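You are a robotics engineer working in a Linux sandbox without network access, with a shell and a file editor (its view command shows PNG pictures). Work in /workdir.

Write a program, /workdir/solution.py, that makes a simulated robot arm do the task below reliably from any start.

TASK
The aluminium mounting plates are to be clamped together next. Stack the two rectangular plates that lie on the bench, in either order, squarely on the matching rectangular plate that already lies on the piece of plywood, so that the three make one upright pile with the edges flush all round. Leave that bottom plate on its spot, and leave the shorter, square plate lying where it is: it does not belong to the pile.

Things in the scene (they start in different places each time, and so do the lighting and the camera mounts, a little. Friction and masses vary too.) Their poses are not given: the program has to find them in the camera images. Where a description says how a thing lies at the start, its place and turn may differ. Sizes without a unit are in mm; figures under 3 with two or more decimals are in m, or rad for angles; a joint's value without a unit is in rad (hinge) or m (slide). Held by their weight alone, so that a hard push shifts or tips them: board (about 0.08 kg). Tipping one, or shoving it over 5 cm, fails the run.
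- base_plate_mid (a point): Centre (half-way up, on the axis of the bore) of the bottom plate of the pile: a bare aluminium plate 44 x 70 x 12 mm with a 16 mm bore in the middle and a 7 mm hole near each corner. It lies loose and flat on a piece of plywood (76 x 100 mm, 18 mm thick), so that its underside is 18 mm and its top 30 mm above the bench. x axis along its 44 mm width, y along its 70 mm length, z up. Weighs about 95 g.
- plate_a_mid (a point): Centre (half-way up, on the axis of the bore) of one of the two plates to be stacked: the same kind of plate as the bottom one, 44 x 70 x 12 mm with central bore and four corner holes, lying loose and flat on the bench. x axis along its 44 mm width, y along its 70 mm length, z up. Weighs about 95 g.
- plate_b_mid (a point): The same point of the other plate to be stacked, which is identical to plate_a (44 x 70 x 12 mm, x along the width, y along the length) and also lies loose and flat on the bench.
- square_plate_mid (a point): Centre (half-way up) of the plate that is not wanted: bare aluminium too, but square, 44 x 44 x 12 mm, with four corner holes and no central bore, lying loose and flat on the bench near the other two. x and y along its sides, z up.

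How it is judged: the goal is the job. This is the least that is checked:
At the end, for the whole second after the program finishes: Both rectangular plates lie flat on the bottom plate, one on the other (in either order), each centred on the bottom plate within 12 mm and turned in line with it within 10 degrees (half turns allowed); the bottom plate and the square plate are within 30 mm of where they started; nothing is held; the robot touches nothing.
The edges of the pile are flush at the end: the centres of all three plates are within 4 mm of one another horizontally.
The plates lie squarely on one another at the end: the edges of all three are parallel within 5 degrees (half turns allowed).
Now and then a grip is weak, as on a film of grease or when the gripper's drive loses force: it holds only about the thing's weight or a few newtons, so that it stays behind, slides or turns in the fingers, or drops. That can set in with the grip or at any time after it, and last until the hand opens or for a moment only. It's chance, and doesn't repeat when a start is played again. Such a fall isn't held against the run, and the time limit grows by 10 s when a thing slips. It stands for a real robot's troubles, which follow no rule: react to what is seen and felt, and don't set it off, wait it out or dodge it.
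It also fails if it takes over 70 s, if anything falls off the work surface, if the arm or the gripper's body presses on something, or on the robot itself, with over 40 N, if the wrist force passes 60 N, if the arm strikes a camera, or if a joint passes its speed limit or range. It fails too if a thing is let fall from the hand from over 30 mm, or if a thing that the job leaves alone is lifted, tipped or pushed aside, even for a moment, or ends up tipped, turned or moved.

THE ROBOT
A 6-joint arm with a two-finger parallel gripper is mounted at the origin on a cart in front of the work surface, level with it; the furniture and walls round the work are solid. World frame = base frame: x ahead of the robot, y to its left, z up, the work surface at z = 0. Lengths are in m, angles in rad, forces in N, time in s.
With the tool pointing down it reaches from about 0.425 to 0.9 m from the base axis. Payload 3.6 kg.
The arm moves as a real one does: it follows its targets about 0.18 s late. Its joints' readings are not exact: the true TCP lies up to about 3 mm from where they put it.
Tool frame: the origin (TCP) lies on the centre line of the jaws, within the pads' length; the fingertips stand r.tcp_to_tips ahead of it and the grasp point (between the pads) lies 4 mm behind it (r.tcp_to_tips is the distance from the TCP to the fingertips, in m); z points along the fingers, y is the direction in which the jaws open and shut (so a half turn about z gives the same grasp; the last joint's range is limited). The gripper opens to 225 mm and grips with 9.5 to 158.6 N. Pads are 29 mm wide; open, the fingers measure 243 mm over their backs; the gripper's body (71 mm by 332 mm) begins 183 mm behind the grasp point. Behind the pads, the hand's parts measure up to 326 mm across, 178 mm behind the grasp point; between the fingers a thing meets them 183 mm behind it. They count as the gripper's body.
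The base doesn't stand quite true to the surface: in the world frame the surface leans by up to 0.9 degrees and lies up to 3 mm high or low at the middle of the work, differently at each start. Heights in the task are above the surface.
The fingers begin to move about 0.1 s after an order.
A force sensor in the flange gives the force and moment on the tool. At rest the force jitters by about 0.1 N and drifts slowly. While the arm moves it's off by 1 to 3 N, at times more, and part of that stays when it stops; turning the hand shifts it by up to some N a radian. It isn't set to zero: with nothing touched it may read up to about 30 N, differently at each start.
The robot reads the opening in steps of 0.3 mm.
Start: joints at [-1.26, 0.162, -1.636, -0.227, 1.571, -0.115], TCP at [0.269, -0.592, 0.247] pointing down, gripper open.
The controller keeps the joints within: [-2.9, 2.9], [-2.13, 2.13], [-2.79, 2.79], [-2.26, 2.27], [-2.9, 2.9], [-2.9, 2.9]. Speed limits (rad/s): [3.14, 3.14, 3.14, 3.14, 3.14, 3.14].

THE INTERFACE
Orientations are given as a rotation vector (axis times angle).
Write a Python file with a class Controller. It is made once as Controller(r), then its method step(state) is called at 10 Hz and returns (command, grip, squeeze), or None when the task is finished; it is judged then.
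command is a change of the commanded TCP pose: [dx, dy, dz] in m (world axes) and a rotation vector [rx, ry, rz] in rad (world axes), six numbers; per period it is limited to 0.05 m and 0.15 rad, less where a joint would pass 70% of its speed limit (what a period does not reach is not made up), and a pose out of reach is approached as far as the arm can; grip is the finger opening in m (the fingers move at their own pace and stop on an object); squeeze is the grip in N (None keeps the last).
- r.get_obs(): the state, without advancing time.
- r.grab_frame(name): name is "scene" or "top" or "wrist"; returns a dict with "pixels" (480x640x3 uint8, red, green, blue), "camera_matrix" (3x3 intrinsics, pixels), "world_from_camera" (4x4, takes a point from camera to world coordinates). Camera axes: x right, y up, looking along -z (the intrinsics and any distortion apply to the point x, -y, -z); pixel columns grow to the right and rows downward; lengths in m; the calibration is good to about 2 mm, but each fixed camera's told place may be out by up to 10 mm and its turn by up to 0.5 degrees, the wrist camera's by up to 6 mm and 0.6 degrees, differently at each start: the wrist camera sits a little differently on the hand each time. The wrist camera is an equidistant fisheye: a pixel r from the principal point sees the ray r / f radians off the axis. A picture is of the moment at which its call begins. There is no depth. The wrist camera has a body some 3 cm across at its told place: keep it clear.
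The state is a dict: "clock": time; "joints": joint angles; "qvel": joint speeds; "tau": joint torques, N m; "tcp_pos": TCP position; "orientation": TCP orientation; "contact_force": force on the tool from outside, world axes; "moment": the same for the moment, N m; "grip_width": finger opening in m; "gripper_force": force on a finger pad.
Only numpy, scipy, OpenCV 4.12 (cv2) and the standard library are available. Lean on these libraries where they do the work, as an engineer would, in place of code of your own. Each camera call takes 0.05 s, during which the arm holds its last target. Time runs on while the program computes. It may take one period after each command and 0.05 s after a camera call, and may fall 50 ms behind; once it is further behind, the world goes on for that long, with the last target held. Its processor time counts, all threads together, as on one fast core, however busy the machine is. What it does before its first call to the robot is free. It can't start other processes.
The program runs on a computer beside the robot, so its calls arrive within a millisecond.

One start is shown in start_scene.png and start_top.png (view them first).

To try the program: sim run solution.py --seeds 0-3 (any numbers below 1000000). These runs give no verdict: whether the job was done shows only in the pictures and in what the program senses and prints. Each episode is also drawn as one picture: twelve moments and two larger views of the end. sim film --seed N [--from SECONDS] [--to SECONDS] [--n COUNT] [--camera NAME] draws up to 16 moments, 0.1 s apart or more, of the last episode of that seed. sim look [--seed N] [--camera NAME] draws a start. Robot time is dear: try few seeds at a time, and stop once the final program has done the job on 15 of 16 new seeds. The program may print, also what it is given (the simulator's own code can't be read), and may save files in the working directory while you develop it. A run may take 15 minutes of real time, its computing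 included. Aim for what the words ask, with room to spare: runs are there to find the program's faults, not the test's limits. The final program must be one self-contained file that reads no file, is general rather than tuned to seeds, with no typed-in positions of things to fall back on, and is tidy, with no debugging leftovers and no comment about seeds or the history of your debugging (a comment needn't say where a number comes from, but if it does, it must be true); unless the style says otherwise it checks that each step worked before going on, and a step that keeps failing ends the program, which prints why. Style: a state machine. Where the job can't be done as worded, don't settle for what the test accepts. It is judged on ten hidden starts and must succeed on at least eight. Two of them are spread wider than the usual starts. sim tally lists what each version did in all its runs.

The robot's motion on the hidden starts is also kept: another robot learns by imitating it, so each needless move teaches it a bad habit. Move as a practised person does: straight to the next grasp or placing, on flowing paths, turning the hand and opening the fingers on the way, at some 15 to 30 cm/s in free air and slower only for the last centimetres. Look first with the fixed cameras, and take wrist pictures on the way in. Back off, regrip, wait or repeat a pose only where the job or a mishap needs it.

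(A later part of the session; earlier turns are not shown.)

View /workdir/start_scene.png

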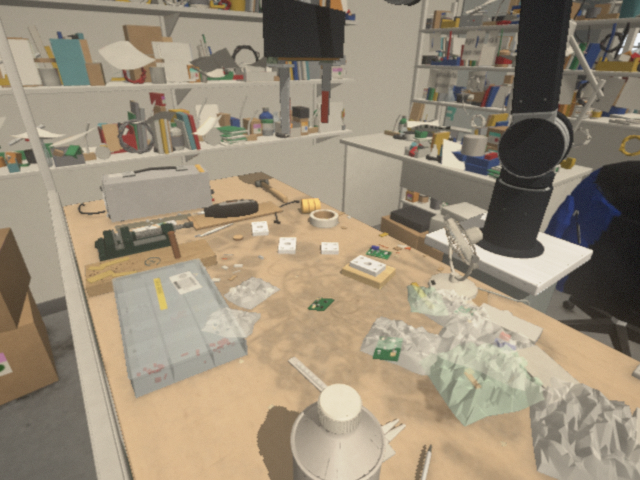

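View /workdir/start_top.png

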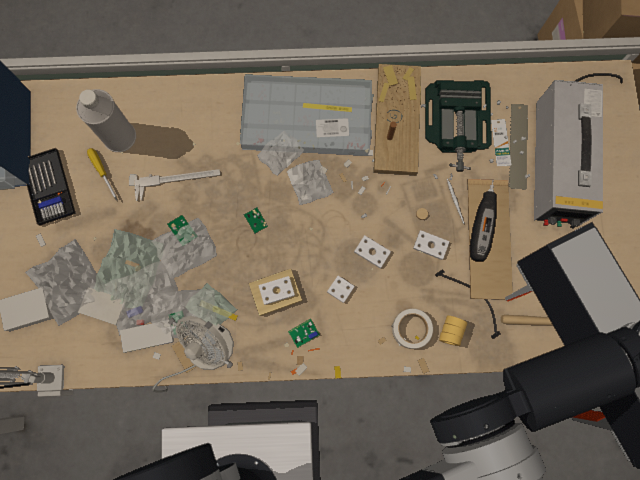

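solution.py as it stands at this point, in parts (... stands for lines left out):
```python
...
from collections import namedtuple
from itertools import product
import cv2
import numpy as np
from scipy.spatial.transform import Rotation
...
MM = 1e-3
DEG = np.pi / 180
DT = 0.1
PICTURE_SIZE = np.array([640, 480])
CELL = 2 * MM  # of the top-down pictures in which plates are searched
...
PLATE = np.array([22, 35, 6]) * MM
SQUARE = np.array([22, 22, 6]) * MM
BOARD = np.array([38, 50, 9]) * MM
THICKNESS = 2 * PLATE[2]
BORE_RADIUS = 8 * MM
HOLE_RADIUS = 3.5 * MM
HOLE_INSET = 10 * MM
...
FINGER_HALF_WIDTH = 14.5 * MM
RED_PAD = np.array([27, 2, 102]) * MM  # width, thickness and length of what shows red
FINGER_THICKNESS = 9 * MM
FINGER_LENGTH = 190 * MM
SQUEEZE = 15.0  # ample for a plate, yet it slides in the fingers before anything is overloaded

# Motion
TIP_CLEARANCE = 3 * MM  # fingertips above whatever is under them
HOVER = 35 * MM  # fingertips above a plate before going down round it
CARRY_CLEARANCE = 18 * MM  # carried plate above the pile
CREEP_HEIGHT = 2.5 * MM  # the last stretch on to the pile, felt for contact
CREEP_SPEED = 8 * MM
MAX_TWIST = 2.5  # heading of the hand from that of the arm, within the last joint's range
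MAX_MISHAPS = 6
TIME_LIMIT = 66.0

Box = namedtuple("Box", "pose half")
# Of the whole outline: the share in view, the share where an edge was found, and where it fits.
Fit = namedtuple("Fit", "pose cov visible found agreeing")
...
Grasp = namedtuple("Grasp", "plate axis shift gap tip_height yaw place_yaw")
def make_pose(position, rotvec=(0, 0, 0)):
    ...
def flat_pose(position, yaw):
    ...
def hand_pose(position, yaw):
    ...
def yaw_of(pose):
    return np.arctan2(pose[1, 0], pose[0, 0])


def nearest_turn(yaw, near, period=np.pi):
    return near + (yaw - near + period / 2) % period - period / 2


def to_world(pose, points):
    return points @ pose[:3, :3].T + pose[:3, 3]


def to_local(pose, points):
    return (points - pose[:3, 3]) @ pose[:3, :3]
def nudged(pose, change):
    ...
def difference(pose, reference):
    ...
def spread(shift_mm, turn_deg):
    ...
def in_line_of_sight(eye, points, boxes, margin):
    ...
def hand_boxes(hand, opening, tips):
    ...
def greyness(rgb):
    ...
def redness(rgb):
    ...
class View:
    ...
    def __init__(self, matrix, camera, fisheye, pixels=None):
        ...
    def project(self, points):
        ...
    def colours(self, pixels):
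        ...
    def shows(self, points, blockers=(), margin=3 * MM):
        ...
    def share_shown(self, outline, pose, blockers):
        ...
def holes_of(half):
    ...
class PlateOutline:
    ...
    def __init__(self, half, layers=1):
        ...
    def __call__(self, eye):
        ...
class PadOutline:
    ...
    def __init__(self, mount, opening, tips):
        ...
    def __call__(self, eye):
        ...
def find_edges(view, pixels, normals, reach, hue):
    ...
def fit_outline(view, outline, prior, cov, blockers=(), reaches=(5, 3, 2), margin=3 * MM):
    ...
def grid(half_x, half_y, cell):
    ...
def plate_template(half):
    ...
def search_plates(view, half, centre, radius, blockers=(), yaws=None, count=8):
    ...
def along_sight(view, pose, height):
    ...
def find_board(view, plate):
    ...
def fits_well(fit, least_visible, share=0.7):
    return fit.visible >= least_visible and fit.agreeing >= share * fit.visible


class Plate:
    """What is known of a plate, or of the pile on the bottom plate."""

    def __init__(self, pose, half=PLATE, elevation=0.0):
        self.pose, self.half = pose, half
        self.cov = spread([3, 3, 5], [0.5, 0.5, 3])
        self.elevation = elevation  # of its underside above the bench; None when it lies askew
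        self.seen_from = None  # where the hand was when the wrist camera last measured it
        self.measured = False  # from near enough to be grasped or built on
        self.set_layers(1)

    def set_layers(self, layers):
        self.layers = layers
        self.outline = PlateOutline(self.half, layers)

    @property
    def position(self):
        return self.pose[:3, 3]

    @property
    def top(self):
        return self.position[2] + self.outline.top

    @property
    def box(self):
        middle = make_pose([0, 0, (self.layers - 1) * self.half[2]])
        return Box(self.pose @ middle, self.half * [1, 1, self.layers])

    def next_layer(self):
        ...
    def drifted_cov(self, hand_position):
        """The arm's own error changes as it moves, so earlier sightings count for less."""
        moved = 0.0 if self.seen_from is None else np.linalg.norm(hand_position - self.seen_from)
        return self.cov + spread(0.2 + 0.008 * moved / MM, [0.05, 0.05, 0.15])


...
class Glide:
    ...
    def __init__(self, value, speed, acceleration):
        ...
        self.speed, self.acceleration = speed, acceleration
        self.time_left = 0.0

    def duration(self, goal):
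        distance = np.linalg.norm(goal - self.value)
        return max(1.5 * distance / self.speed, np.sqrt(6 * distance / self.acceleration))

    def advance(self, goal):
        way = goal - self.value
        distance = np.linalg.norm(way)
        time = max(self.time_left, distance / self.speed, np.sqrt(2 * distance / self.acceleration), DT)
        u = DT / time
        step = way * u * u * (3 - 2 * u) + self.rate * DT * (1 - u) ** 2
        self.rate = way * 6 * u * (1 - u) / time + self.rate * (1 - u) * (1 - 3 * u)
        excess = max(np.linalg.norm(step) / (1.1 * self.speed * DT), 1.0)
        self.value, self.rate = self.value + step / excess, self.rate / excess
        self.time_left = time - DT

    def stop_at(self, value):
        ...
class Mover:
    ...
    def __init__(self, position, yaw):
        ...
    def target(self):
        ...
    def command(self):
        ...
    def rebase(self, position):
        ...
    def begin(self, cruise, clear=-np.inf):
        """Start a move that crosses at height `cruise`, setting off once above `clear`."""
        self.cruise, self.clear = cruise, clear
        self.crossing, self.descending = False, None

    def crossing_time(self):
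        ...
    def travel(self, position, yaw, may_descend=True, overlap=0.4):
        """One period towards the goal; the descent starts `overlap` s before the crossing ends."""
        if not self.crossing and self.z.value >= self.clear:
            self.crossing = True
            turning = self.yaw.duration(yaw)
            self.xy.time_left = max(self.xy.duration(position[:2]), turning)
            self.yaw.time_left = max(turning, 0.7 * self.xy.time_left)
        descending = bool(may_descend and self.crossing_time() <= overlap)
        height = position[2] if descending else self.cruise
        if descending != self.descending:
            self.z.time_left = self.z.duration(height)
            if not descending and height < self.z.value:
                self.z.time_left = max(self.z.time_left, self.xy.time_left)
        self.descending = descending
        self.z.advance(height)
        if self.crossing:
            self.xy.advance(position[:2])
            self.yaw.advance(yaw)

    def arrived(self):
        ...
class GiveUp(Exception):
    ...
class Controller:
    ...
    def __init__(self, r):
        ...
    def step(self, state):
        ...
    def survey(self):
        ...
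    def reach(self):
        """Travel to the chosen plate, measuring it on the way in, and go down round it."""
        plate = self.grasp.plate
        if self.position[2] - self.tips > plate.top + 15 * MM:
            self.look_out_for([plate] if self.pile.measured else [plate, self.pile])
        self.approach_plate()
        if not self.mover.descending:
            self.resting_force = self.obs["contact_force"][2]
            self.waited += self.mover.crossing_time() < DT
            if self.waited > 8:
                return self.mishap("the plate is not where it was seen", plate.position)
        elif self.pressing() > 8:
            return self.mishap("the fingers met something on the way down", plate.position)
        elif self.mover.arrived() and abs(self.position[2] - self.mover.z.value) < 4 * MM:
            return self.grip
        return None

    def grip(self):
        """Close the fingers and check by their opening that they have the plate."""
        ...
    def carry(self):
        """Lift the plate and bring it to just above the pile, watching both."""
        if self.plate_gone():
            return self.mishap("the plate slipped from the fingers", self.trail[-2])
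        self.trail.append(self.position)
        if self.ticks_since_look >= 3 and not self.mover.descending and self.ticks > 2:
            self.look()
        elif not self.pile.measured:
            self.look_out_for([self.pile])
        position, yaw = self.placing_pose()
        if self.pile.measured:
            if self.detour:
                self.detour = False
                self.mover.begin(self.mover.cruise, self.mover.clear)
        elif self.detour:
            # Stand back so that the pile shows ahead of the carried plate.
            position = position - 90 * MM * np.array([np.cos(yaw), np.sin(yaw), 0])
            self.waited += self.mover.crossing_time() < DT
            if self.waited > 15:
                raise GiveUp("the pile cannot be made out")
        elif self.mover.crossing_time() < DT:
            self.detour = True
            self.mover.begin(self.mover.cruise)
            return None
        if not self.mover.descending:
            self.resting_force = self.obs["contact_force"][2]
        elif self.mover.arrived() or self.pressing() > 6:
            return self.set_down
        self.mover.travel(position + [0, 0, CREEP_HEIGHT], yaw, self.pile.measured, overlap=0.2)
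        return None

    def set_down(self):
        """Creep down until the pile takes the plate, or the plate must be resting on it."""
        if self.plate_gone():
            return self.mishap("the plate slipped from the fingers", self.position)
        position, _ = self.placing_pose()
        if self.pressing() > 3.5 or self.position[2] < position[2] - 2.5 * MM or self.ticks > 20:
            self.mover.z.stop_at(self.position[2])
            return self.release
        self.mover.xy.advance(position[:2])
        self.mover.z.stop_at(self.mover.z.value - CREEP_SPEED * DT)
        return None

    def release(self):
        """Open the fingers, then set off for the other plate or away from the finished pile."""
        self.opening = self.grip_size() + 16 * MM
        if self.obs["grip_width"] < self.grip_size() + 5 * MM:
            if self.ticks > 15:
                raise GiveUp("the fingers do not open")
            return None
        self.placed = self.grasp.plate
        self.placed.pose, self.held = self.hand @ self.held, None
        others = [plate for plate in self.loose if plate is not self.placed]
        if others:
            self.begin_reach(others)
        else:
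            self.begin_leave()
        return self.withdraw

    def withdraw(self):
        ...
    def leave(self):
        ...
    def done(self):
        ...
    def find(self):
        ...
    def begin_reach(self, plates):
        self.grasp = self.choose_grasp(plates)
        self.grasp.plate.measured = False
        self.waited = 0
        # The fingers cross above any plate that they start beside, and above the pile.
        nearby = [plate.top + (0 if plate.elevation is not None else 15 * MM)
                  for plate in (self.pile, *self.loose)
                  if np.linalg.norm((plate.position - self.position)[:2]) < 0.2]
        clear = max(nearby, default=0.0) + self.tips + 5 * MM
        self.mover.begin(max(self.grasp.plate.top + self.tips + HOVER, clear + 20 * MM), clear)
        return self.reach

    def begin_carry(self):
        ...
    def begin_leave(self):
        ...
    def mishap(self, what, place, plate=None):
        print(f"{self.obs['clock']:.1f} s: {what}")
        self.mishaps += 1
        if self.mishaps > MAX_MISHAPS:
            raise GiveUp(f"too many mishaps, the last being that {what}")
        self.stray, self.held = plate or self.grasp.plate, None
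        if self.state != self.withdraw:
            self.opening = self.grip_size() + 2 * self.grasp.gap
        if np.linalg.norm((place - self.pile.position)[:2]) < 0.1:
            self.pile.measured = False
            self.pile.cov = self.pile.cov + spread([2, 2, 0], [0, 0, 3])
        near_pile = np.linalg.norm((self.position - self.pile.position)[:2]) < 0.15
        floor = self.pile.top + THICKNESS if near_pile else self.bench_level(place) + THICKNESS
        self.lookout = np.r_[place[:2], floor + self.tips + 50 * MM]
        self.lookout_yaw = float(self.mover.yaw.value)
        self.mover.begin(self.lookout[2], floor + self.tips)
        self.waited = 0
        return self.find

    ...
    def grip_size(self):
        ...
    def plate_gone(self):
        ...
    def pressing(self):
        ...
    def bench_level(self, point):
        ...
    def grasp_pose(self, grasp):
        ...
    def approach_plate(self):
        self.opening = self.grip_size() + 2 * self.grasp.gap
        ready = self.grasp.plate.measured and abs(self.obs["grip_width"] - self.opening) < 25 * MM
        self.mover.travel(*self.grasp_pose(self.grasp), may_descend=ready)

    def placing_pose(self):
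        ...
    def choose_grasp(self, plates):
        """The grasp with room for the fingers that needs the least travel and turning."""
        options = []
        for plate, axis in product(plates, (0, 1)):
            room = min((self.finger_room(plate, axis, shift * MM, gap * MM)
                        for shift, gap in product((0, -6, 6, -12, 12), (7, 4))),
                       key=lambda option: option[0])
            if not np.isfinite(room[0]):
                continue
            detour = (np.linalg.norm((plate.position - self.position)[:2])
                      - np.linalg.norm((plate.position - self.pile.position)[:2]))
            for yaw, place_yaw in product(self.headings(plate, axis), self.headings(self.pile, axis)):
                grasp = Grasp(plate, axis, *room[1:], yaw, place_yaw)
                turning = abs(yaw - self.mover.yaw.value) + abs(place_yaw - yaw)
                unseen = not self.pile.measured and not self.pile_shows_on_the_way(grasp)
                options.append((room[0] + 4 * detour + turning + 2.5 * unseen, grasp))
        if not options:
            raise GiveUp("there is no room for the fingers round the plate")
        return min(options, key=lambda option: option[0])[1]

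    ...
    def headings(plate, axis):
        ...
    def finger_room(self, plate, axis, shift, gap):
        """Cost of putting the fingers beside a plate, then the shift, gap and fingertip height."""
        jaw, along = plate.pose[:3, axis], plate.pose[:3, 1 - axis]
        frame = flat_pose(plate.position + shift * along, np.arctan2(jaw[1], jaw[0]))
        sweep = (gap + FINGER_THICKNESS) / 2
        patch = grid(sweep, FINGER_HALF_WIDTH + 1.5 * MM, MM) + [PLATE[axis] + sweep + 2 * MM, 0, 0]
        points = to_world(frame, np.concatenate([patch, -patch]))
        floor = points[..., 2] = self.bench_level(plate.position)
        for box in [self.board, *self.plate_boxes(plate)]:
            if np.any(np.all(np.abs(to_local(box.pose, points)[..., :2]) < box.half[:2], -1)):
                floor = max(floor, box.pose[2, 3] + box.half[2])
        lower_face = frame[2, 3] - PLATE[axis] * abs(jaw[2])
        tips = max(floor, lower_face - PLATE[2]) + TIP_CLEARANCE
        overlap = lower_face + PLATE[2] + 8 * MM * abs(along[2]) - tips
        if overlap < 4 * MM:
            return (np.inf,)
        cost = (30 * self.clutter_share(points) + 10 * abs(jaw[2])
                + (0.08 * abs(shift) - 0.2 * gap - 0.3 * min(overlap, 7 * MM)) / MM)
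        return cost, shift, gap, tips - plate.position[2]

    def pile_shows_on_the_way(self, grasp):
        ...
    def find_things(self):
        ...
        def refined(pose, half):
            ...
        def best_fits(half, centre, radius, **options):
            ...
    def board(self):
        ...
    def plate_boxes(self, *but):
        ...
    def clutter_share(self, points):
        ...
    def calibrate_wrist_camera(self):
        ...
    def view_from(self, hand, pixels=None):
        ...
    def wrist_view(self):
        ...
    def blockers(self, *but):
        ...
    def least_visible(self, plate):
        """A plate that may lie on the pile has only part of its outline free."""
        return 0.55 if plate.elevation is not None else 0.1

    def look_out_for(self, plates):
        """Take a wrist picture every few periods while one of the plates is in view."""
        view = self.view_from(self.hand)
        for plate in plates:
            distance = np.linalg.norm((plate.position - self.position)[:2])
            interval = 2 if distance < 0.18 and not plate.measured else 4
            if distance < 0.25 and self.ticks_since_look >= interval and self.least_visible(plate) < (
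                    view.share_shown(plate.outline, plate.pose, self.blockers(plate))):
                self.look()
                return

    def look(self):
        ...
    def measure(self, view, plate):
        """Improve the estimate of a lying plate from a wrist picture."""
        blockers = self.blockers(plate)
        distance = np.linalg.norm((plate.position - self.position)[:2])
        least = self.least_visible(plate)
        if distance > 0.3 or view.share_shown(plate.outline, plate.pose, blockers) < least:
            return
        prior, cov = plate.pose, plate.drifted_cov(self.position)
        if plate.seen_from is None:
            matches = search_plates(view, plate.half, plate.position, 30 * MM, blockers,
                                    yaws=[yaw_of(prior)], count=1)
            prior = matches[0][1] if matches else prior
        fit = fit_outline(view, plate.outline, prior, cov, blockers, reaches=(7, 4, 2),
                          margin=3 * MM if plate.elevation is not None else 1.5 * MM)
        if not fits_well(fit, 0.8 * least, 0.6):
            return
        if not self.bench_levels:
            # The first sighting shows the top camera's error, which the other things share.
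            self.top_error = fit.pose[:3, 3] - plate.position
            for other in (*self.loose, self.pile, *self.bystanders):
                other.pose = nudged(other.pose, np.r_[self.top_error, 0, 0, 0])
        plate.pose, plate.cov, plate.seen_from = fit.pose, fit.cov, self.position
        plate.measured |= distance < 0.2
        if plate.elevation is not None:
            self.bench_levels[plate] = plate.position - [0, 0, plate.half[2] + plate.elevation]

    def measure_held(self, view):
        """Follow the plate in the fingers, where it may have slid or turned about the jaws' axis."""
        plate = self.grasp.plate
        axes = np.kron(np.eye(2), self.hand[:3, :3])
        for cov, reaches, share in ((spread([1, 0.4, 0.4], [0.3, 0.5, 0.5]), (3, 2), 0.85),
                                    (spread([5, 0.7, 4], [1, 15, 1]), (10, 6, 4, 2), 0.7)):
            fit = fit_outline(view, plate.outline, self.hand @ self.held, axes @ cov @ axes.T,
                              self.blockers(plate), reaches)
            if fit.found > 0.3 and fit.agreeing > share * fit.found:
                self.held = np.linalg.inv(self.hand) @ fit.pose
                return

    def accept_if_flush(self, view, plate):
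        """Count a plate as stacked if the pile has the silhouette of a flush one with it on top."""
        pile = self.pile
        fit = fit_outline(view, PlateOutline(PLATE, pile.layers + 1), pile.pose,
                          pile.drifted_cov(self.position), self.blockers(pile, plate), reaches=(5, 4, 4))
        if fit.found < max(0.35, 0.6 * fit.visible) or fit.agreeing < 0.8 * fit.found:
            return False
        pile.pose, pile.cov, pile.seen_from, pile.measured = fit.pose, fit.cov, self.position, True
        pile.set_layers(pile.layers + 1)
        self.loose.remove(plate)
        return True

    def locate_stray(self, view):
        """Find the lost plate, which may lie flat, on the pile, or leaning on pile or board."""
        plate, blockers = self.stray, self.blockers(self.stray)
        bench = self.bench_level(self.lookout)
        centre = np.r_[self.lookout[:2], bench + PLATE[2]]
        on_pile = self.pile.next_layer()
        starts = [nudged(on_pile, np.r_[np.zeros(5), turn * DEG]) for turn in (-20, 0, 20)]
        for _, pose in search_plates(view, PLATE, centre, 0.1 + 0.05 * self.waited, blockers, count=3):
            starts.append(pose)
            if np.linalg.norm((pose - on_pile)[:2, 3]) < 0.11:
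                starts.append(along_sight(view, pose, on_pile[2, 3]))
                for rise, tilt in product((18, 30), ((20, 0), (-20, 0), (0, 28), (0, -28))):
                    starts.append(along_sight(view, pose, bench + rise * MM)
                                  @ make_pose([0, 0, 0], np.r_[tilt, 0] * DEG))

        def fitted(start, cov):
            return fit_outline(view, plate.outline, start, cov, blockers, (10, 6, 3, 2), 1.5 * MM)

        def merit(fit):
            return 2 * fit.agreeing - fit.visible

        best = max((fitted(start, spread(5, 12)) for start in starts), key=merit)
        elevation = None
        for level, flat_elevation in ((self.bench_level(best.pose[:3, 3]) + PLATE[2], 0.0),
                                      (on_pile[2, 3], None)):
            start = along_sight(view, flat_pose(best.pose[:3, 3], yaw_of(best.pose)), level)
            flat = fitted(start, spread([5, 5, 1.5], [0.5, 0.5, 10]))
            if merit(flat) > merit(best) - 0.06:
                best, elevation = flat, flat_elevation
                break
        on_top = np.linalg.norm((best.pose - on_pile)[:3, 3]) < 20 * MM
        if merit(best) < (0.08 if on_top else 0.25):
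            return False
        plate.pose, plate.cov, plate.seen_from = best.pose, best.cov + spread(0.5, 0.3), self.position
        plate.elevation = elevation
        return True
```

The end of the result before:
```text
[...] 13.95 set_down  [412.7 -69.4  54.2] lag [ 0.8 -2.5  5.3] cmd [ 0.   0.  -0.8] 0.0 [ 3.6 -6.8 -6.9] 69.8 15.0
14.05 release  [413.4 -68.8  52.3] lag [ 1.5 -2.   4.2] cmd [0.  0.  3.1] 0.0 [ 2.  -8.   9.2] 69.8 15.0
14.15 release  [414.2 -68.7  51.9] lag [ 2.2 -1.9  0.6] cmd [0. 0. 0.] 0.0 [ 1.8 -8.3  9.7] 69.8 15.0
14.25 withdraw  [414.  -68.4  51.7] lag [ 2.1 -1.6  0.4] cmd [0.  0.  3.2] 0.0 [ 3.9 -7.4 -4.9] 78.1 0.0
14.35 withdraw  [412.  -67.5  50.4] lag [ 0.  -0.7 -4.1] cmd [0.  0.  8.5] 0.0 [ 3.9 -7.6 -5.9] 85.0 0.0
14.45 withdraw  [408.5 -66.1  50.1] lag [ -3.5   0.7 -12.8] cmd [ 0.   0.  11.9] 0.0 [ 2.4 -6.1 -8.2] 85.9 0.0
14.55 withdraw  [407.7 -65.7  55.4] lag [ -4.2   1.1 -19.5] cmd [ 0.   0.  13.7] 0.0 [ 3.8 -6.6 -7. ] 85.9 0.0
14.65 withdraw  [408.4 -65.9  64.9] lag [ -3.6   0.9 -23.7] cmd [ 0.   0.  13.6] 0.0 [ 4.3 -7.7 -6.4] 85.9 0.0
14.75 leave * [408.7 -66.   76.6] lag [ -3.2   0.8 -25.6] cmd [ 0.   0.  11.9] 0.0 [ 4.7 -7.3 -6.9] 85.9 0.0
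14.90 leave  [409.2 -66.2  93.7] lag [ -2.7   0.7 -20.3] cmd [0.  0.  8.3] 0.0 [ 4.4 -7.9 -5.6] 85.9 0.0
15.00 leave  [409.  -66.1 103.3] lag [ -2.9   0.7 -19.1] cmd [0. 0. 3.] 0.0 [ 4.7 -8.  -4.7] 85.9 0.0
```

```bash
cd /workdir; cat > kin.py <<'E'
import pickle,glob,numpy as np
from scipy.optimize import least_squares
np.set_printoptions(precision=1,suppress=True,linewidth=200)
c=pickle.load(open('data/run_289893.pkl','rb'))
S=[v for k,v in c if k=='step'];O=[v for k,v in c if k=='out']
Q=np.array([s['joints'] for s in S]);P=np.array([s['tcp_pos'] for s in S])
def fk(q,x):
    a=q[...,1];b=a-q[...,2];g=b+q[...,3]
    r=x[0]*np.sin(a)+x[1]*np.sin(b)+x[2]*np.cos(b)+x[3]+x[6]*(g-np.pi/2);z=x[0]*np.cos(a)+x[1]*np.cos(b)-x[2]*np.sin(b)+x[4]+x[7]*(g-np.pi/2)
    return np.stack([r*np.cos(q[...,0])-x[5]*np.sin(q[...,0]),r*np.sin(q[...,0])+x[5]*np.cos(q[...,0]),z],-1)
s=least_squares(lambda x:(fk(Q,x)-P).ravel(),[.5,.5,0,0,0,0,0,0]);print(s.x*1e3,s.fun.std()*1e3);x=s.x
p=P[0].copy();q=Q[0].copy()
for st,(n,o) in zip(S,O):
    if o is None:break
    full=lambda u:np.r_[u,np.pi/2-u[1]+u[2]]
    u=least_squares(lambda u:fk(full(u),x)-p,q[:3]).x;qd=full(u)
    if 9.5<st['clock']<14.5:print('%.2f'%st['clock'],n,'dqd',(qd-q[:4])*1e3,'err',(st['joints'][:4]-qd)*1e3,'v',st['qvel'][:4]*100,'tau',st['tau'][:4],(st['tcp_pos']-p)*1e3)
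    q=qd;p+=o[0][:3]
E
python3 kin.py
cat > t6.py <<'E'
import pickle,sys
exec(open('solution.py').read())
np.set_printoptions(precision=2,suppress=True,linewidth=200)
for tag,things in (('289893',[([414,-68.7,23],-2.1,PLATE,8),([613,-274.5,1],84,SQUARE,14),([410.4,-293,5],66.6,PLATE,11.5)]),('278819',[([469.7,-83,26.5],175.6,PLATE,5.5),([518.3,-227,6.5],1.3,PLATE,8.6),([536,-405,5.5],118.7,PLATE,3)])):
  c=pickle.load(open(f'data/run_{tag}.pkl','rb'))
  fr=[];
  for k,v in c:
    if k=='step':st=v
    if k=='wrist':fr.append((st,v))
  class R:
    tcp_to_tips=.008
    def get_obs(s):return fr[0][0]
    def grab_frame(s,n):return fr[0][1]
  C=Controller(R());C.calibrate_wrist_camera()
  for p,y,h,tmax in things:
    print(tag,p)
    for st,f in fr:
        if st['clock']>tmax:break
        H=f['world_from_camera']@np.linalg.inv(C.told_mount);v=C.view_from(H,f['pixels'])
        r=fit_outline(v,PlateOutline(h),flat_pose(np.array(p)*MM,y*DEG),spread(10,[.1,.1,3]),hand_boxes(H,st['grip_width'],.008),(7,4,2))
        if r.agreeing>.7:print('  %.2f'%st['clock'],r.pose[:3,3]*1e3-p,'%.2f'%r.agreeing,to_local(H,np.array(p)*MM)*1e3,v.project(np.array(p)*MM).round())
E
python3 t6.py
```

```text
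[ 429.4  344.5   -0.   240.9  -99.9   74.8 -379.9 -240.7] 0.007263289985876637
9.60 reach dqd [-54.   19.3  15.4  -3.9] err [ 84.5 -30.5 -23.5   4.8] v [-45.1   8.7  11.8  -0.1] tau [-17.4   8.5  49.1  -5.3] [ 1.3 39.6  0.6]
9.70 reach dqd [-54.9  24.   20.1  -3.9] err [ 90.9 -41.2 -30.5   8.8] v [-51.1  17.2  14.8  -0. ] tau [-16.7   6.   50.3  -9.4] [ 1.4 44.5  1.3]
9.80 reach dqd [-52.4  27.2  24.   -3.2] err [ 91.  -48.4 -37.5  11.9] v [-52.8  22.4  19.1  -0. ] tau [-15.8   4.2  50.5 -14.7] [ 0.6 47.3  0.8]
9.90 reach dqd [-47.3  28.3  26.5  -1.8] err [ 85.9 -52.4 -42.9  13.7] v [-51.3  26.1  22.6  -0.6] tau [-14.9   2.2  50.5 -19.3] [-0.2 47.8  0.1]
10.00 reach dqd [-40.1  27.   26.7  -0.4] err [ 76.5 -52.8 -45.4  11.6] v [-47.   27.1  25.3  -2.1] tau [-14.   -0.   50.  -17.9] [-0.2 45.2  0.3]
10.10 reach dqd [-31.5  23.2  24.    0.8] err [ 64.  -49.2 -43.7   9.5] v [-40.5  26.   25.5  -0.7] tau [-13.1  -2.7  49.6 -17.8] [-0.2 39.9  0.4]
10.20 reach dqd [-21.6  17.   18.2   1.2] err [ 49.  -41.5 -37.4   8.1] v [-32.2  22.8  23.   -0.1] tau [-12.1  -5.4  48.9 -17.5] [-0.5 32.2  0.4]
10.35 reach dqd [ -9.   20.9   9.2 -11.7] err [ 21.8 -33.9 -18.7  17.4] v [-15.8  17.   13.4  -5.4] tau [-11.6  -4.5  47.8 -18.1] [-2.2 16.8  3.6]
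10.45 reach dqd [ -0.6  22.7 -10.9 -33.7] err [  9.8 -38.1   2.7  41.5] v [ -9.1  20.5   5.3 -16.1] tau [-11.3  -4.5  45.3 -18.7] [-1.5  8.1 10.1]
10.55 reach dqd [ -0.   30.3 -17.4 -47.7] err [  3.6 -46.2  21.3  66.5] v [ -3.8  24.7  -0.  -30.4] tau [-12.1  -5.6  27.  -20.3] [ 0.2  2.3 16.7]
10.65 reach dqd [  0.   35.7 -18.2 -53.9] err [  1.2 -55.3  35.6  82.7] v [ -1.3  29.  -10.7 -42.9] tau [-12.3  -4.2  10.9 -18.7] [ 3.8 -2.8 23.5]
10.80 reach dqd [ -0.9  36.2 -16.  -52.2] err [  1.1 -50.1  32.4  75. ] v [ -0.3  25.5 -12.  -37.7] tau [-12.9  -7.1  12.7 -19.6] [ 4.3 -3.3 20.8]
10.90 reach dqd [  0.   30.2 -12.1 -42.3] err [  0.7 -52.4  31.7  76.2] v [ -0.5  29.6 -13.3 -42.8] tau [-12.7  -8.8  11.8 -19.3] [ 4.4 -3.8 21. ]
11.00 reach dqd [ -0.   17.1  -6.3 -23.4] err [  0.3 -40.4  25.4  58.3] v [ -0.2  26.7 -11.1 -37.4] tau [-12.5 -13.5  11.9 -18.8] [ 4.3 -3.9 16.5]
11.10 reach dqd [ 0.   1.5 -0.5 -2.1] err [  0.1 -19.5  16.5  29.2] v [ -0.2  16.8  -8.2 -23.9] tau [-12.5 -16.7  10.8 -18. ] [ 3.9 -3.7  9.4]
11.20 reach dqd [0. 0. 0. 0.] err [-0.  -8.1  9.5 12.8] v [ -0.3   7.   -5.4 -10.3] tau [-12.6 -15.7  11.  -18.1] [ 2.8 -2.7  4.7]
11.30 grip dqd [0. 0. 0. 0.] err [-0.1 -3.7  5.6  6.3] v [-0.1  2.3 -2.8 -3.8] tau [-12.7 -14.2  10.6 -18.1] [ 1.7 -1.7  2.6]
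11.40 grip dqd [0. 0. 0. 0.] err [-0.2 -2.3  3.6  3.9] v [-0.2  0.8 -1.5 -1.4] tau [-12.7 -13.4  10.3 -18. ] [ 1.1 -1.2  1.6]
11.50 grip dqd [0. 0. 0. 0.] err [-0.2 -1.8  2.4  3. ] v [-0.3  0.4 -0.8 -0.8] tau [-12.7 -13.2  10.2 -18. ] [ 0.7 -0.8  1.2]
11.60 grip dqd [0. 0. 0. 0.] err [-0.3 -1.7  2.1  2.6] v [-0.1 -0.  -0.2 -0.6] tau [-12.9 -11.8   9.5 -17.6] [ 0.6 -0.7  1. ]
11.70 carry dqd [0. 0. 0. 0.] err [-0.3 -1.7  1.9  2.2] v [ 0.   0.1 -0.2 -0.3] tau [-12.9 -10.9   9.  -17.3] [ 0.6 -0.7  1. ]
11.80 carry dqd [  0.  -10.1   3.6  13.7] err [ -0.3   8.4  -1.9 -11.6] v [-0.  -0.  -0.1 -0.1] tau [-13.  -30.5  11.3 -13. ] [ 0.5 -0.7 -2.2]
11.90 carry dqd [ -0.  -25.5   9.8  35.3] err [ -0.3  32.4 -11.7 -43.7] v [-0.1 -8.   0.1 15.2] tau [-13.1 -75.2  26.5  -1.7] [ -0.   -0.2 -10.3]
12.05 carry dqd [  0.  -33.6  14.3  47.9] err [ -0.3  43.9 -22.6 -56.6] v [  0.1 -19.7   8.6  27.1] tau [-13.2 -75.   46.   -4.1] [ -3.7   3.4 -17.6]
12.15 carry dqd [  4.9 -38.8  11.8  50.6] err [ -5.2  57.8 -23.2 -74. ] v [ -0.2 -29.4  11.6  38.9] tau [ -5.7 -72.4  44.   -3. ] [ -2.7  -1.  -20.8]
12.25 carry dqd [ 13.9 -41.9   3.1  45. ] err [-18.8  66.8 -15.4 -76.3] v [  2.5 -35.9   9.4  44.7] tau [ 17.  -70.9  44.   -3.3] [ -3.1  -9.9 -21.4]
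12.40 carry dqd [ 22.  -39.3  -6.6  32.7] err [-31.   56.4  -0.1 -51.7] v [ 10.1 -29.4   1.2  30.7] tau [ 16.3 -67.4  44.4  -3.7] [ -3.4 -17.4 -15.1]
12.50 carry dqd [ 29.3 -30.7 -18.   12.7] err [-45.7  55.8  18.  -34.9] v [ 19.1 -32.1  -0.   25.7] tau [ 16.5 -65.8  24.3  -5.1] [ -2.3 -27.1 -10.1]
12.60 carry dqd [ 35.7 -24.8 -25.2  -0.4] err [-58.3  48.9  38.4 -14.8] v [ 27.3 -30.1 -13.   14. ] tau [ 16.6 -60.   10.7  -4. ] [  1.1 -36.7  -1.7]
12.75 carry dqd [ 41.1 -25.8 -25.    0.8] err [-59.3  38.1  39.   -3.6] v [ 26.4 -20.  -16.4   3.6] tau [ 16.6 -61.   14.   -4.9] [  1.5 -35.5   1.5]
12.85 carry dqd [ 45.2 -25.2 -23.2   2. ] err [-73.4  41.9  43.3  -3.2] v [ 35.7 -22.7 -21.    2.1] tau [ 16.9 -60.1  14.   -4.7] [  1.8 -41.8   2. ]
12.95 carry dqd [ 47.4 -23.1 -20.2   2.9] err [-81.5  41.4  41.8  -4. ] v [ 42.3 -23.8 -21.7   2.3] tau [ 16.1 -57.6  14.7  -4.8] [  2.2 -44.1   2.2]
13.10 carry dqd [ 47.4 -19.8 -16.5   3.3] err [-71.3  30.6  30.9  -3.9] v [ 34.7 -16.6 -14.4   2. ] tau [ 15.9 -55.1  15.4  -4.8] [  2.3 -36.7   2.2]
13.20 carry dqd [ 44.9 -15.7 -12.6   3.1] err [-78.3  29.3  29.1  -4.7] v [ 40.4 -16.9 -14.2   2.8] tau [ 15.8 -53.6  15.4  -4.8] [  2.5 -38.8   2.2]
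13.30 carry dqd [ 39.4 -11.4  -8.9   2.6] err [-75.8  24.4  24.4  -4.3] v [ 42.  -15.1 -12.3   2.9] tau [ 14.4 -51.5  16.1  -4.9] [  2.6 -36.4   2.2]
13.45 carry dqd [30.9 -6.8 -5.2  1.7] err [-54.   13.6  15.4  -2.4] v [28.1 -8.2 -6.5  1.8] tau [ 13.8 -50.   16.6  -5. ] [  2.4 -25.3   2.1]
13.55 carry dqd [ 19.5   6.3  -8.  -14.4] err [-46.1   0.7  17.5  12.8] v [25.9 -3.8 -6.1  0.2] tau [ 13.  -46.5  15.3  -7.6] [  2.1 -21.3   4.8]
13.65 carry dqd [  5.6  20.  -12.9 -32.9] err [-28.9 -20.2  23.1  44.6] v [18.2 -0.1 -9.6 -8.1] tau [ 11.6  -5.6  17.2 -21.4] [  0.1 -12.7   8.2]
13.75 carry dqd [ -0.   20.4 -11.5 -31.9] err [-15.3 -34.7  24.7  56.7] v [  9.1  12.2 -10.6 -26. ] tau [ 11.4   7.8  14.7 -19. ] [ 1.1 -7.1 11.9]
13.85 set_down dqd [  0.    7.1  -3.9 -11. ] err [ -8.7 -26.4  17.2  39.7] v [  4.8  15.8 -10.9 -26. ] tau [ 12.6   2.4  15.4 -18.6] [ 1.4 -4.3  9. ]
13.95 set_down dqd [-0.   2.9 -1.5 -4.4] err [ -5.1 -15.7   9.8  23.1] v [  2.8  10.6  -6.7 -15.9] tau [ 12.9   0.6  15.5 -18.5] [ 0.8 -2.5  5.3]
14.05 release dqd [-0.   2.9 -1.5 -4.4] err [ -3.2 -10.8   7.1  14.1] v [  1.5   5.3  -1.8 -11.3] tau [ 13.2   6.6   9.7 -15.1] [ 1.5 -2.   4.2]
14.15 release dqd [  0.  -11.2   6.   17.3] err [-2.4  3.8 -0.2 -9.4] v [ 0.3 -0.2  0.2 -0.1] tau [ 13.7   4.4  10.1 -14.3] [ 2.2 -1.9  0.6]
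14.25 withdraw dqd [0. 0. 0. 0.] err [-2.   3.8 -0.5 -9.3] v [0.4 0.  0.3 0.5] tau [ 13.  -29.8  18.3  -3.6] [ 2.1 -1.6  0.4]
14.35 withdraw dqd [ -0.  -11.3   6.3  17.5] err [ -1.5  14.8  -6.8 -21. ] v [ 0.5 -2.3 -0.  10.2] tau [ 13.3 -54.9  26.7  -4.1] [ 0.  -0.7 -4.1]
14.45 withdraw dqd [  0.  -28.4  16.8  45.2] err [ -1.1  35.5 -23.3 -51.2] v [  0.3 -14.2   3.   23.7] tau [ 13.1 -57.1  50.8  -3.5] [ -3.5   0.7 -12.8]
289893 [414, -68.7, 23]
  6.40 [-4.54  4.   -5.54] 0.95 [  -0.14 -286.91   38.06] [ 40. 256.]
  6.75 [-2.79  1.72 -4.1 ] 0.94 [  72.33 -192.64   38.18] [ 98. 186.]
  7.00 [-1.91  0.91 -3.86] 0.93 [  85.52 -119.29   38.15] [162. 168.]
  7.35 [ 0.47 -0.02  0.45] 0.97 [ 57.72 -41.45  38.2 ] [244. 195.]
289893 [613, -274.5, 1]
  0.75 [-1.44  3.57 -1.2 ] 0.93 [ -98.61 -434.43  229.09] [ 60. 281.]
  1.10 [-1.62  2.63 -1.62] 0.93 [  15.38 -375.75  182.25] [ 58. 221.]
  1.55 [-1.86  0.59 -0.89] 0.93 [  97.72 -249.4   102.65] [ 88. 162.]
  2.00 [-1.95 -1.41  1.02] 0.95 [  87.34 -193.96   45.15] [100. 170.]
  3.05 [-1.8  -1.31  0.59] 0.93 [  84.47 -191.74    8.47] [ 81. 176.]
  3.60 [-1.83 -1.25  0.82] 0.95 [  86.45 -189.81   52.42] [107. 171.]
  3.85 [-1.86 -1.22  0.88] 0.95 [  86.59 -189.83   63.14] [112. 170.]
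  4.30 [-1.9  -1.41  1.03] 0.95 [  87.16 -188.86   38.61] [100. 171.]
  5.35 [-1.79 -1.23  0.61] 0.95 [  87.84 -188.29    7.42] [ 83. 172.]
  5.70 [-1.86 -1.25  0.89] 0.95 [  90.71 -185.01   31.14] [ 99. 167.]
  6.05 [-1.71 -1.25  1.19] 0.95 [ 116.69 -148.36   59.81] [144. 137.]
  6.40 [-0.9  -0.27 -0.1 ] 0.93 [153.71 -45.5   60.22] [243.  91.]
  6.75 [-0.27 -0.02  1.17] 0.97 [129.77  87.8   60.37] [388. 115.]
  7.00 [ 1.55 -1.5  -3.35] 0.95 [ 66.68 166.35  60.38] [466. 185.]
  7.35 [ 1.33 -0.03 -0.3 ] 0.80 [-56.83 220.88  60.58] [501. 301.]
  10.20 [ 0.41 -0.38 -0.98] 0.95 [ 61.52 197.36  71.66] [488. 190.]
  10.65 [-0.55  0.06  0.48] 0.95 [ 97.94 173.68  60.68] [473. 153.]
  11.90 [-0.44  0.05 -0.09] 0.95 [ 97.22 178.82   9.24] [502. 154.]
  12.25 [-0.54  0.14  0.28] 0.95 [ 96.72 182.36  31.98] [494. 155.]
  12.60 [ 0.14 -0.21 -0.73] 0.95 [102.16 173.72  64.72] [472. 149.]
  12.95 [ 1.42 -0.84 -2.94] 0.95 [114.81 180.73  68.8 ] [477. 137.]
  13.30 [ 1.58  0.03 -1.38] 0.95 [152.94 194.39  69.01] [488. 100.]
289893 [410.4, -293, 5]
  10.20 [ 0.14  0.28 -0.04] 0.77 [-37.26  19.5   68.24] [315. 287.]
  10.65 [-0.01 -0.02  0.25] 1.00 [ 0.34 -4.79 55.6 ] [289. 254.]
278819 [469.7, -83, 26.5]
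  1.47 [-3.6  -1.1   1.82] 0.96 [ -78.46 -418.11  127.71] [ 29. 291.]
  4.22 [-1.48 -2.21  0.93] 0.99 [ 133.38 -254.85   34.69] [ 51. 132.]
  4.57 [-1.2  -0.84 -0.11] 0.98 [ 147.73 -139.8    36.54] [144. 103.]
  4.82 [-0.4  -0.64  1.3 ] 1.00 [118.95 -68.64  36.52] [217. 128.]
  5.17 [0.08 0.39 0.48] 0.81 [ 51.43 -17.38  36.34] [277. 204.]
278819 [518.3, -227, 6.5]
  1.12 [-3.36 -1.42  4.43] 0.97 [ -75.94 -356.54  192.28] [ 81. 278.]
  1.47 [-2.96 -2.85  5.34] 1.00 [  15.08 -298.48  148.61] [ 86. 226.]
  1.92 [-1.52 -2.52  4.09] 1.00 [  68.19 -212.59   92.33] [112. 187.]
  2.37 [-1.01 -1.82  2.15] 1.00 [  70.9  -171.57   47.04] [123. 186.]
  3.52 [-0.65 -2.11  1.88] 1.00 [  69.96 -165.45    4.76] [106. 192.]
  3.87 [-0.8  -1.77  1.89] 1.00 [  71.99 -159.58   28.65] [124. 186.]
  4.22 [-1.01 -0.72  0.9 ] 1.00 [  78.6  -113.15   55.17] [179. 175.]
  4.57 [-0.53  0.12  0.15] 0.83 [ 49.5  -23.83  56.56] [272. 203.]
  7.57 [ 0.04 -0.23 -2.51] 0.71 [-47.39  13.82  73.46] [314. 295.]
  8.02 [0.03 0.21 0.07] 1.00 [-1.5  -1.33 55.56] [297. 257.]
278819 [536, -405, 5.5]
  0.00 [-3.6   0.28  3.96] 0.73 [ -59.31 -320.81  240.65] [112. 260.]
  1.12 [-2.31  0.7   2.36] 1.00 [  54.   -233.63  194.31] [138. 191.]
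  1.47 [-1.31  0.85  0.51] 0.99 [  90.85 -136.45  150.58] [189. 161.]
  1.92 [-0.41 -0.1   1.63] 1.00 [ 59.25 -33.94  94.12] [267. 189.]
  2.37 [-0.33 -0.38 -1.71] 1.00 [ 8.19 -4.05 48.81] [294. 249.]
```

```bash
cd /workdir; rm part?.py; cat > ed.py <<'E'
def edit(pairs,f='/workdir/solution.py'):
    s=open(f).read()
    for a,b in pairs:
        assert s.count(a)==1,(s.count(a),a)
        s=s.replace(a,b)
    open(f,'w').write(s)
E
python3 - <<'E'
from ed import edit
edit([
('''CREEP_HEIGHT = 2.5 * MM  # the last stretch on to the pile, felt for contact
CREEP_SPEED = 8 * MM
''','''CREEP_HEIGHT = 3.5 * MM  # the last stretch on to the pile, felt for contact
CREEP_SPEED = 10 * MM
FINGER_GAPS = np.array([12, 8, 5]) * MM  # beside a plate, by preference
'''),
('''        self.measured = False  # from near enough to be grasped or built on
        self.set_layers(1)
''','''        self.seen_at = np.inf  # and how far off; a later sighting has to be about as near
        self.set_layers(1)
'''),
('''    @property
    def top(self):''','''    @property
    def measured(self):
        """Seen from near enough to be grasped or built on."""
        return self.seen_at < 0.2

    @property
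    def top(self):'''),
('''        return self.cov + spread(0.2 + 0.008 * moved / MM, [0.05, 0.05, 0.15])
''','''        return self.cov + spread(0.2 + 0.008 * moved / MM, [0, 0, 0.15])

    def sighted(self, fit, hand_position):
        self.pose, self.cov, self.seen_from = fit.pose, fit.cov.copy(), hand_position
        self.seen_at = horizontal_distance(self.position, hand_position)
        if self.elevation is not None:
            # A plate that lies flat stays so, rather than collecting the small tilts of the fits.
            self.pose = flat_pose(self.position, yaw_of(self.pose))
            self.cov[3:5, :] = self.cov[:, 3:5] = 0
            self.cov += spread(0, [0.5, 0.5, 0])
'''),
('''def to_world(pose''','''def horizontal_distance(a, b):
    return np.hypot(a[0] - b[0], a[1] - b[1])


def to_world(pose'''),
('''    def advance(self, goal):
        way''','''    def replan(self, goal):
        """Allow the usual time for the way to a new goal, or less if already rushing at it."""
        self.time_left = self.duration(goal)
        closing = np.dot(self.rate, goal - self.value)
        if closing > 0:
            self.time_left = min(self.time_left, 2 * np.sum((goal - self.value) ** 2) / closing)

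    def advance(self, goal):
        way'''),
('''self.crossing, self.descending = False, None''','''self.crossing, self.descending, self.height = False, False, np.inf'''),
('''        descending = bool(may_descend and self.crossing_time() <= overlap)
        height = position[2] if descending else self.cruise
        if descending != self.descending:
            self.z.time_left = self.z.duration(height)
            if not descending and height < self.z.value:
                self.z.time_left = max(self.z.time_left, self.xy.time_left)
        self.descending = descending
''','''        self.descending = may_descend and self.crossing_time() <= overlap
        height = position[2] if self.descending else self.cruise
        if abs(height - self.height) > 4 * MM:
            self.z.replan(height)
            if not self.descending and height < self.z.value:
                self.z.time_left = max(self.z.time_left, self.xy.time_left)
        self.height = height
'''),
('''            self.resting_force = self.obs["contact_force"][2]
            self.waited += self.mover.crossing_time() < DT
            if self.waited > 8:
                return self.mishap("the plate is not where it was seen", plate.position)
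        elif self.pressing() > 8:
            return self.mishap("the fingers met something on the way down", plate.position)
        elif self.mover.arrived() and abs(self.position[2] - self.mover.z.value) < 4 * MM:
            return self.grip
        return None
''','''            self.resting_force = self.obs["contact_force"][2]
        elif self.pressing() > 8:
            return self.mishap("the fingers met something on the way down", plate.position)
        if self.lined_up:
            if self.mover.arrived() and self.position[2] - self.mover.z.value < 4 * MM:
                return self.grip
        elif self.mover.crossing_time() < DT:
            self.waited += 1
            if self.waited > (25 if plate.measured else 8):
                return self.mishap("the hand could not be lined up with the plate", plate.position)
        return None
'''),
('''        if self.ticks_since_look >= 3 and not self.mover.descending and self.ticks > 2:
            self.look()
        elif not self.pile.measured:
            self.look_out_for([self.pile])
''','''        if not self.mover.descending and self.ticks > 2:
            if self.ticks_since_look >= 4 or self.worth_a_look(self.pile):
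                self.look()
'''),
('''        if self.position[2] - self.tips > plate.top + 15 * MM:
            self.look_out_for([plate] if self.pile.measured else [plate, self.pile])
''','''        if not self.lined_up and (self.worth_a_look(plate) or self.worth_a_look(self.pile)):
            self.look()
'''),
('''        if self.pressing() > 3.5 or self.position[2] < position[2] - 2.5 * MM or self.ticks > 20:
            self.mover.z.stop_at(self.position[2])
            return self.release
        self.mover.xy.advance(position[:2])
        self.mover.z.stop_at(self.mover.z.value - CREEP_SPEED * DT)
        return None
''','''        height = self.position[2] - position[2]
        # Once the arm has slowed down the force reading is steady, and a light touch shows.
        touched = self.pressing() > (2 if self.ticks > 3 else 5)
        if touched or height < -3 * MM or self.ticks > 30:
            if touched:
                self.pile.pose = nudged(self.pile.pose, np.r_[0, 0, height, 0, 0, 0])
            self.mover.z.stop_at(self.position[2])
            return self.release
        if self.ticks <= 3:
            self.resting_force = self.obs["contact_force"][2]
        self.mover.xy.advance(position[:2])
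        if horizontal_distance(self.position, position) < max(height / 2, 1.2 * MM) or self.ticks > 8:
            speed = CREEP_SPEED if height > MM else CREEP_SPEED / 2
            self.mover.z.stop_at(self.mover.z.value - speed * DT)
        return None
'''),
("self.opening = self.grip_size() + 16 * MM","self.opening = self.grip_size() + 2 * FINGER_GAPS[0]"),
('''        self.grasp.plate.measured = False
        self.waited = 0
''','''        self.grasp.plate.seen_at = np.inf
        self.lined_up, self.waited = False, 0
'''),
("            self.pile.measured = False\n","            self.pile.seen_at = np.inf\n"),
('''        self.opening = self.grip_size() + 2 * self.grasp.gap
        ready = self.grasp.plate.measured and abs(self.obs["grip_width"] - self.opening) < 25 * MM
        self.mover.travel(*self.grasp_pose(self.grasp), may_descend=ready)
''','''        """One period of the way to the grasp; the fingers pass the plate only once lined up."""
        plate, gap = self.grasp.plate, self.grasp.gap
        position, yaw = self.grasp_pose(self.grasp)
        self.opening = self.grip_size() + 2 * gap
        threshold = plate.summit + self.tips + 6 * MM
        if not self.lined_up and self.mover.descending and self.mover.z.value < threshold + 20 * MM:
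            # The arm strays sideways for a moment when its joints reverse.
            stray = horizontal_distance(self.position, position) + 0.1 * (self.position[2] - threshold)
            self.lined_up = stray < gap - 2.5 * MM and abs(self.obs["grip_width"] - self.opening) < 3 * MM
            if not self.lined_up:
                position[2] = threshold
        self.mover.travel(position, yaw, may_descend=plate.seen_at < 0.13)
'''),
('''    @property
    def box(self):''','''    @property
    def summit(self):
        """Height of the highest corner."""
        return self.top + np.abs(self.pose[2, :2]) @ self.half[:2]

    @property
    def box(self):'''),
('''        nearby = [plate.top + (0 if plate.elevation is not None else 15 * MM)
                  for plate in (self.pile, *self.loose)
                  if np.linalg.norm((plate.position - self.position)[:2]) < 0.2]
        clear = max(nearby, default=0.0) + self.tips + 5 * MM
        self.mover.begin(max(self.grasp.plate.top + self.tips + HOVER, clear + 20 * MM), clear)
''','''        nearby = [plate.summit for plate in (self.pile, *self.loose)
                  if horizontal_distance(plate.position, self.position) < 0.2]
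        clear = max(nearby, default=0.0) + self.tips + 8 * MM
        self.mover.begin(max(self.grasp.plate.summit + self.tips + HOVER, clear + 15 * MM), clear)
'''),
('''(self.finger_room(plate, axis, shift * MM, gap * MM)
                        for shift, gap in product((0, -6, 6, -12, 12), (7, 4))),''','''(self.finger_room(plate, axis, shift * MM, gap)
                        for shift, gap in product((0, -6, 6, -12, 12), FINGER_GAPS)),'''),
('''        sweep = (gap + FINGER_THICKNESS) / 2
        patch = grid(sweep, FINGER_HALF_WIDTH + 1.5 * MM, MM) + [PLATE[axis] + sweep + 2 * MM, 0, 0]
''','''        margin = gap / 2
        sweep = (gap + FINGER_THICKNESS + margin - MM) / 2
        patch = grid(sweep, FINGER_HALF_WIDTH + margin, MM) + [PLATE[axis] + sweep + MM, 0, 0]
'''),
("(0.08 * abs(shift) - 0.2 * gap -","(0.1 * abs(shift) - 0.12 * gap -"),
('''        return 0.55 if plate.elevation is not None else 0.1

    def look_out_for(self, plates):
        """Take a wrist picture every few periods while one of the plates is in view."""
        view = self.view_from(self.hand)
        for plate in plates:
            distance = np.linalg.norm((plate.position - self.position)[:2])
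            interval = 2 if distance < 0.18 and not plate.measured else 4
            if distance < 0.25 and self.ticks_since_look >= interval and self.least_visible(plate) < (
                    view.share_shown(plate.outline, plate.pose, self.blockers(plate))):
                self.look()
                return
''','''        return 0.1 if plate.elevation is None else 0.35 if plate.measured else 0.55

    def worth_a_look(self, plate):
        """Whether a wrist picture now would show the plate from nearer than the last one did."""
        distance = horizontal_distance(plate.position, self.position)
        if distance > min(0.25, plate.seen_at - 15 * MM):
            return False
        if self.ticks_since_look < (2 if distance < 0.14 else 3):
            return False
        shown = self.view_from(self.hand).share_shown(plate.outline, plate.pose, self.blockers(plate))
        return shown > self.least_visible(plate)
'''),
('''        distance = np.linalg.norm((plate.position - self.position)[:2])
        least = self.least_visible(plate)
        if distance > 0.3 or view.share_shown(plate.outline, plate.pose, blockers) < least:
            return
''','''        least = self.least_visible(plate)
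        if horizontal_distance(plate.position, self.position) > min(0.3, plate.seen_at + 10 * MM):
            return
        if view.share_shown(plate.outline, plate.pose, blockers) < least:
            return
'''),
('''        plate.pose, plate.cov, plate.seen_from = fit.pose, fit.cov, self.position
        plate.measured |= distance < 0.2
''','''        plate.sighted(fit, self.position)
'''),
("spread([1, 0.4, 0.4], [0.3, 0.5, 0.5])","spread([1, 0.4, 0.2], [0.05, 0.1, 0.5])"),
("        pile.pose, pile.cov, pile.seen_from, pile.measured = fit.pose, fit.cov, self.position, True\n","        pile.sighted(fit, self.position)\n"),
('''        plate.pose, plate.cov, plate.seen_from = best.pose, best.cov + spread(0.5, 0.3), self.position
        plate.elevation = elevation
''','''        plate.elevation = elevation
        plate.sighted(best, self.position)
'''),
])
import re
s=open('solution.py').read()
s=re.sub(r"np\.linalg\.norm\(\(([\w.]+) - ([\w.]+)\)\[:2\]\)",r"horizontal_distance(\1, \2)",s)
open('solution.py','w').write(s)
E
cat solution.py devtail.py > dev.py; rm data/run_*.txt; sim run dev.py --seeds 2-5
```

```text
seed 2: ran (16.16 s, 0.36 s of it while the program computed)
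  peaks (forces smoothed over 0.04 s; joint_speed as a share of its limit): {'wrist_N': 14.09, 'joint_speed': 0.44}
  printed:
    Both plates lie flush on the bottom plate.
    tag 259469
    0.00 GRASP [ 486.93 -401.38    6.02   -0.02   -0.01   10.22] axis 1 [ 0.   12.   -3.01] yaws [-65.6   10.22 -31.04]
    0.00 SLOW 0.41
    3.31 GRIPPED err [ 0.17 -0.44  0.73] detour False press 0.0
    8.31 PLACED err [0.27 0.02 2.66] -0.00 press 5.3
    8.51 GRASP [ 604.53 -275.48    5.4     0.      0.    152.51] axis 1 [ 0. 12. -3.] yaws [-30.65 -27.49 -30.32]
    9.01 FLUSH True [1.   1.   0.93] shift [-0.14 -0.14  0.71  0.11 -0.01 -0.1 ]
    11.51 GRIPPED err [0.09 0.09 0.  ] detour False press 0.0
    13.81 PLACED err [ 0.65 -0.3   0.02] 0.01 press 14.2
    14.51 FLUSH True [1.   1.   0.94] shift [ 0.51 -0.44 -0.99  0.42  0.51 -0.1 ]
seed 3: ran (14.39 s, 0.34 s of it while the program computed)
  peaks (forces smoothed over 0.04 s; joint_speed as a share of its limit): {'wrist_N': 15.23, 'joint_speed': 0.45}
  printed:
    Both plates lie flush on the bottom plate.
    tag 257625
    0.00 GRASP [ 449.8  -253.59    6.02    0.     -0.02    1.32] axis 1 [ 0. 12. -3.] yaws [-65.6    1.32  -0.97]
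    0.00 SLOW 0.40
    3.59 GRIPPED err [ 0.18 -0.4   0.67] detour False press 0.0
    5.94 PLACED err [ 0.39 -0.13  0.01] -0.01 press 7.9
    6.14 GRASP [ 456.45 -402.73    2.59    0.      0.     37.12] axis 1 [ 0. 12. -3.] yaws [-0.63 37.12 -0.49]
    6.64 FLUSH True [1.   1.   0.99] shift [ 0.77 -0.07 -0.67  0.27  0.45 -0.02]
    9.34 GRIPPED err [ 0.06 -0.16  0.17] detour False press 0.0
    12.04 PLACED err [ 1.1  -0.19  0.  ] 0.02 press 15.5
    12.74 FLUSH True [1.   1.   0.96] shift [ 0.39  0.01 -0.87  0.18  1.09 -0.03]
seed 4: ran (19.61 s, 0.51 s of it while the program computed)
  peaks (forces smoothed over 0.04 s; joint_speed as a share of its limit): {'wrist_N': 5.36, 'joint_speed': 0.41}
  printed:
    5.4 s: the plate slipped from the fingers
    11.6 s: the plate does not lie flush
    Stopped in state 'carry': the pile cannot be made out
    tag 288043
    0.00 GRASP [ 561.36 -334.36    6.01   -0.01   -0.02   -0.8 ] axis 0 [ 0.   12.   -3.01] yaws [-65.6   89.2   71.31]
    0.00 SLOW 0.39
    4.98 GRIPPED err [ 0.2  -0.42  0.72] detour False press 0.0
    5.73 FLUSH False [0. 0. 0.] shift [0. 0. 0. 0. 0. 0.]
    5.73 STRAY True [ 565.7  -335.08    9.07    0.      0.      0.07] 0.0 [1.   1.   0.98]
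    5.73 GRASP [ 565.7  -335.08    9.07    0.      0.      0.07] axis 0 [ 0.   12.   -2.18] yaws [89.71 90.07 71.31]
    5.73 SLOW 0.10
    7.39 GRIPPED err [-0.01 -0.02  0.02] detour False press 0.0
    10.99 PLACED err [-0.11  0.11 -1.97] -0.00 press -0.3
    11.19 GRASP [ 486.44 -124.2     7.77    0.      0.     32.16] axis 1 [ 0. 12. -3.] yaws [ 72.29  32.16 -17.89]
    11.59 FLUSH False [1.   1.   0.72] shift [ 0.33  0.16 -0.57 -0.35  0.28  0.  ]
    11.94 FLUSH False [1.   1.   0.77] shift [ 0.34  0.01 -0.54 -0.6  -0.5   0.21]
    11.94 STRAY True [467.18  40.21  30.25 -31.63  26.93 163.29] None [0.25 0.25 0.25]
    11.94 GRASP [467.18  40.21  30.25 -31.63  26.93 163.29] axis 1 [-6.    8.   -8.28] yaws [ 71.22 -15.22 -17.89]
    11.94 SLOW 0.15
    15.26 GRIPPED err [0.19 0.21 0.09] detour True press 0.0
seed 5: ran (15.32 s, 0.33 s of it while the program computed)
  peaks (forces smoothed over 0.04 s; joint_speed as a share of its limit): {'wrist_N': 14.08, 'joint_speed': 0.27}
  printed:
    Both plates lie flush on the bottom plate.
    tag 252365
    0.00 GRASP [ 588.82 -333.05    6.01   -0.02    0.01  138.02] axis 0 [ 0.   12.   -3.01] yaws [-65.6   48.02  84.03]
    0.00 SLOW 0.39
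    4.12 GRIPPED err [ 0.22 -0.43  0.74] detour False press 0.0
    7.67 PLACED err [0.12 0.12 1.46] -0.00 press 4.1
    7.88 GRASP [ 514.45 -121.96    3.41    0.      0.     -0.5 ] axis 0 [ 0.    8.   -2.99] yaws [85.31 89.5  85.13]
    8.38 FLUSH True [1.   1.   0.93] shift [ 0.37 -0.19  0.7  -0.35  0.32  0.08]
    10.82 GRIPPED err [ 0.04  0.06 -0.05] detour False press 0.0
    12.97 PLACED err [ 0.65 -0.06  0.01] 0.01 press 9.5
    13.68 FLUSH True [1.   1.   0.91] shift [ 0.97  0.12  0.04 -0.34  1.03  0.05]
seed 2 drawn, picture: /workdir/pics/film_10_2.png
seed 3 drawn, picture: /workdir/pics/film_10_3.png
seed 4 drawn, picture: /workdir/pics/film_10_4.png
seed 5 drawn, picture: /workdir/pics/film_10_5.png
4 run
```

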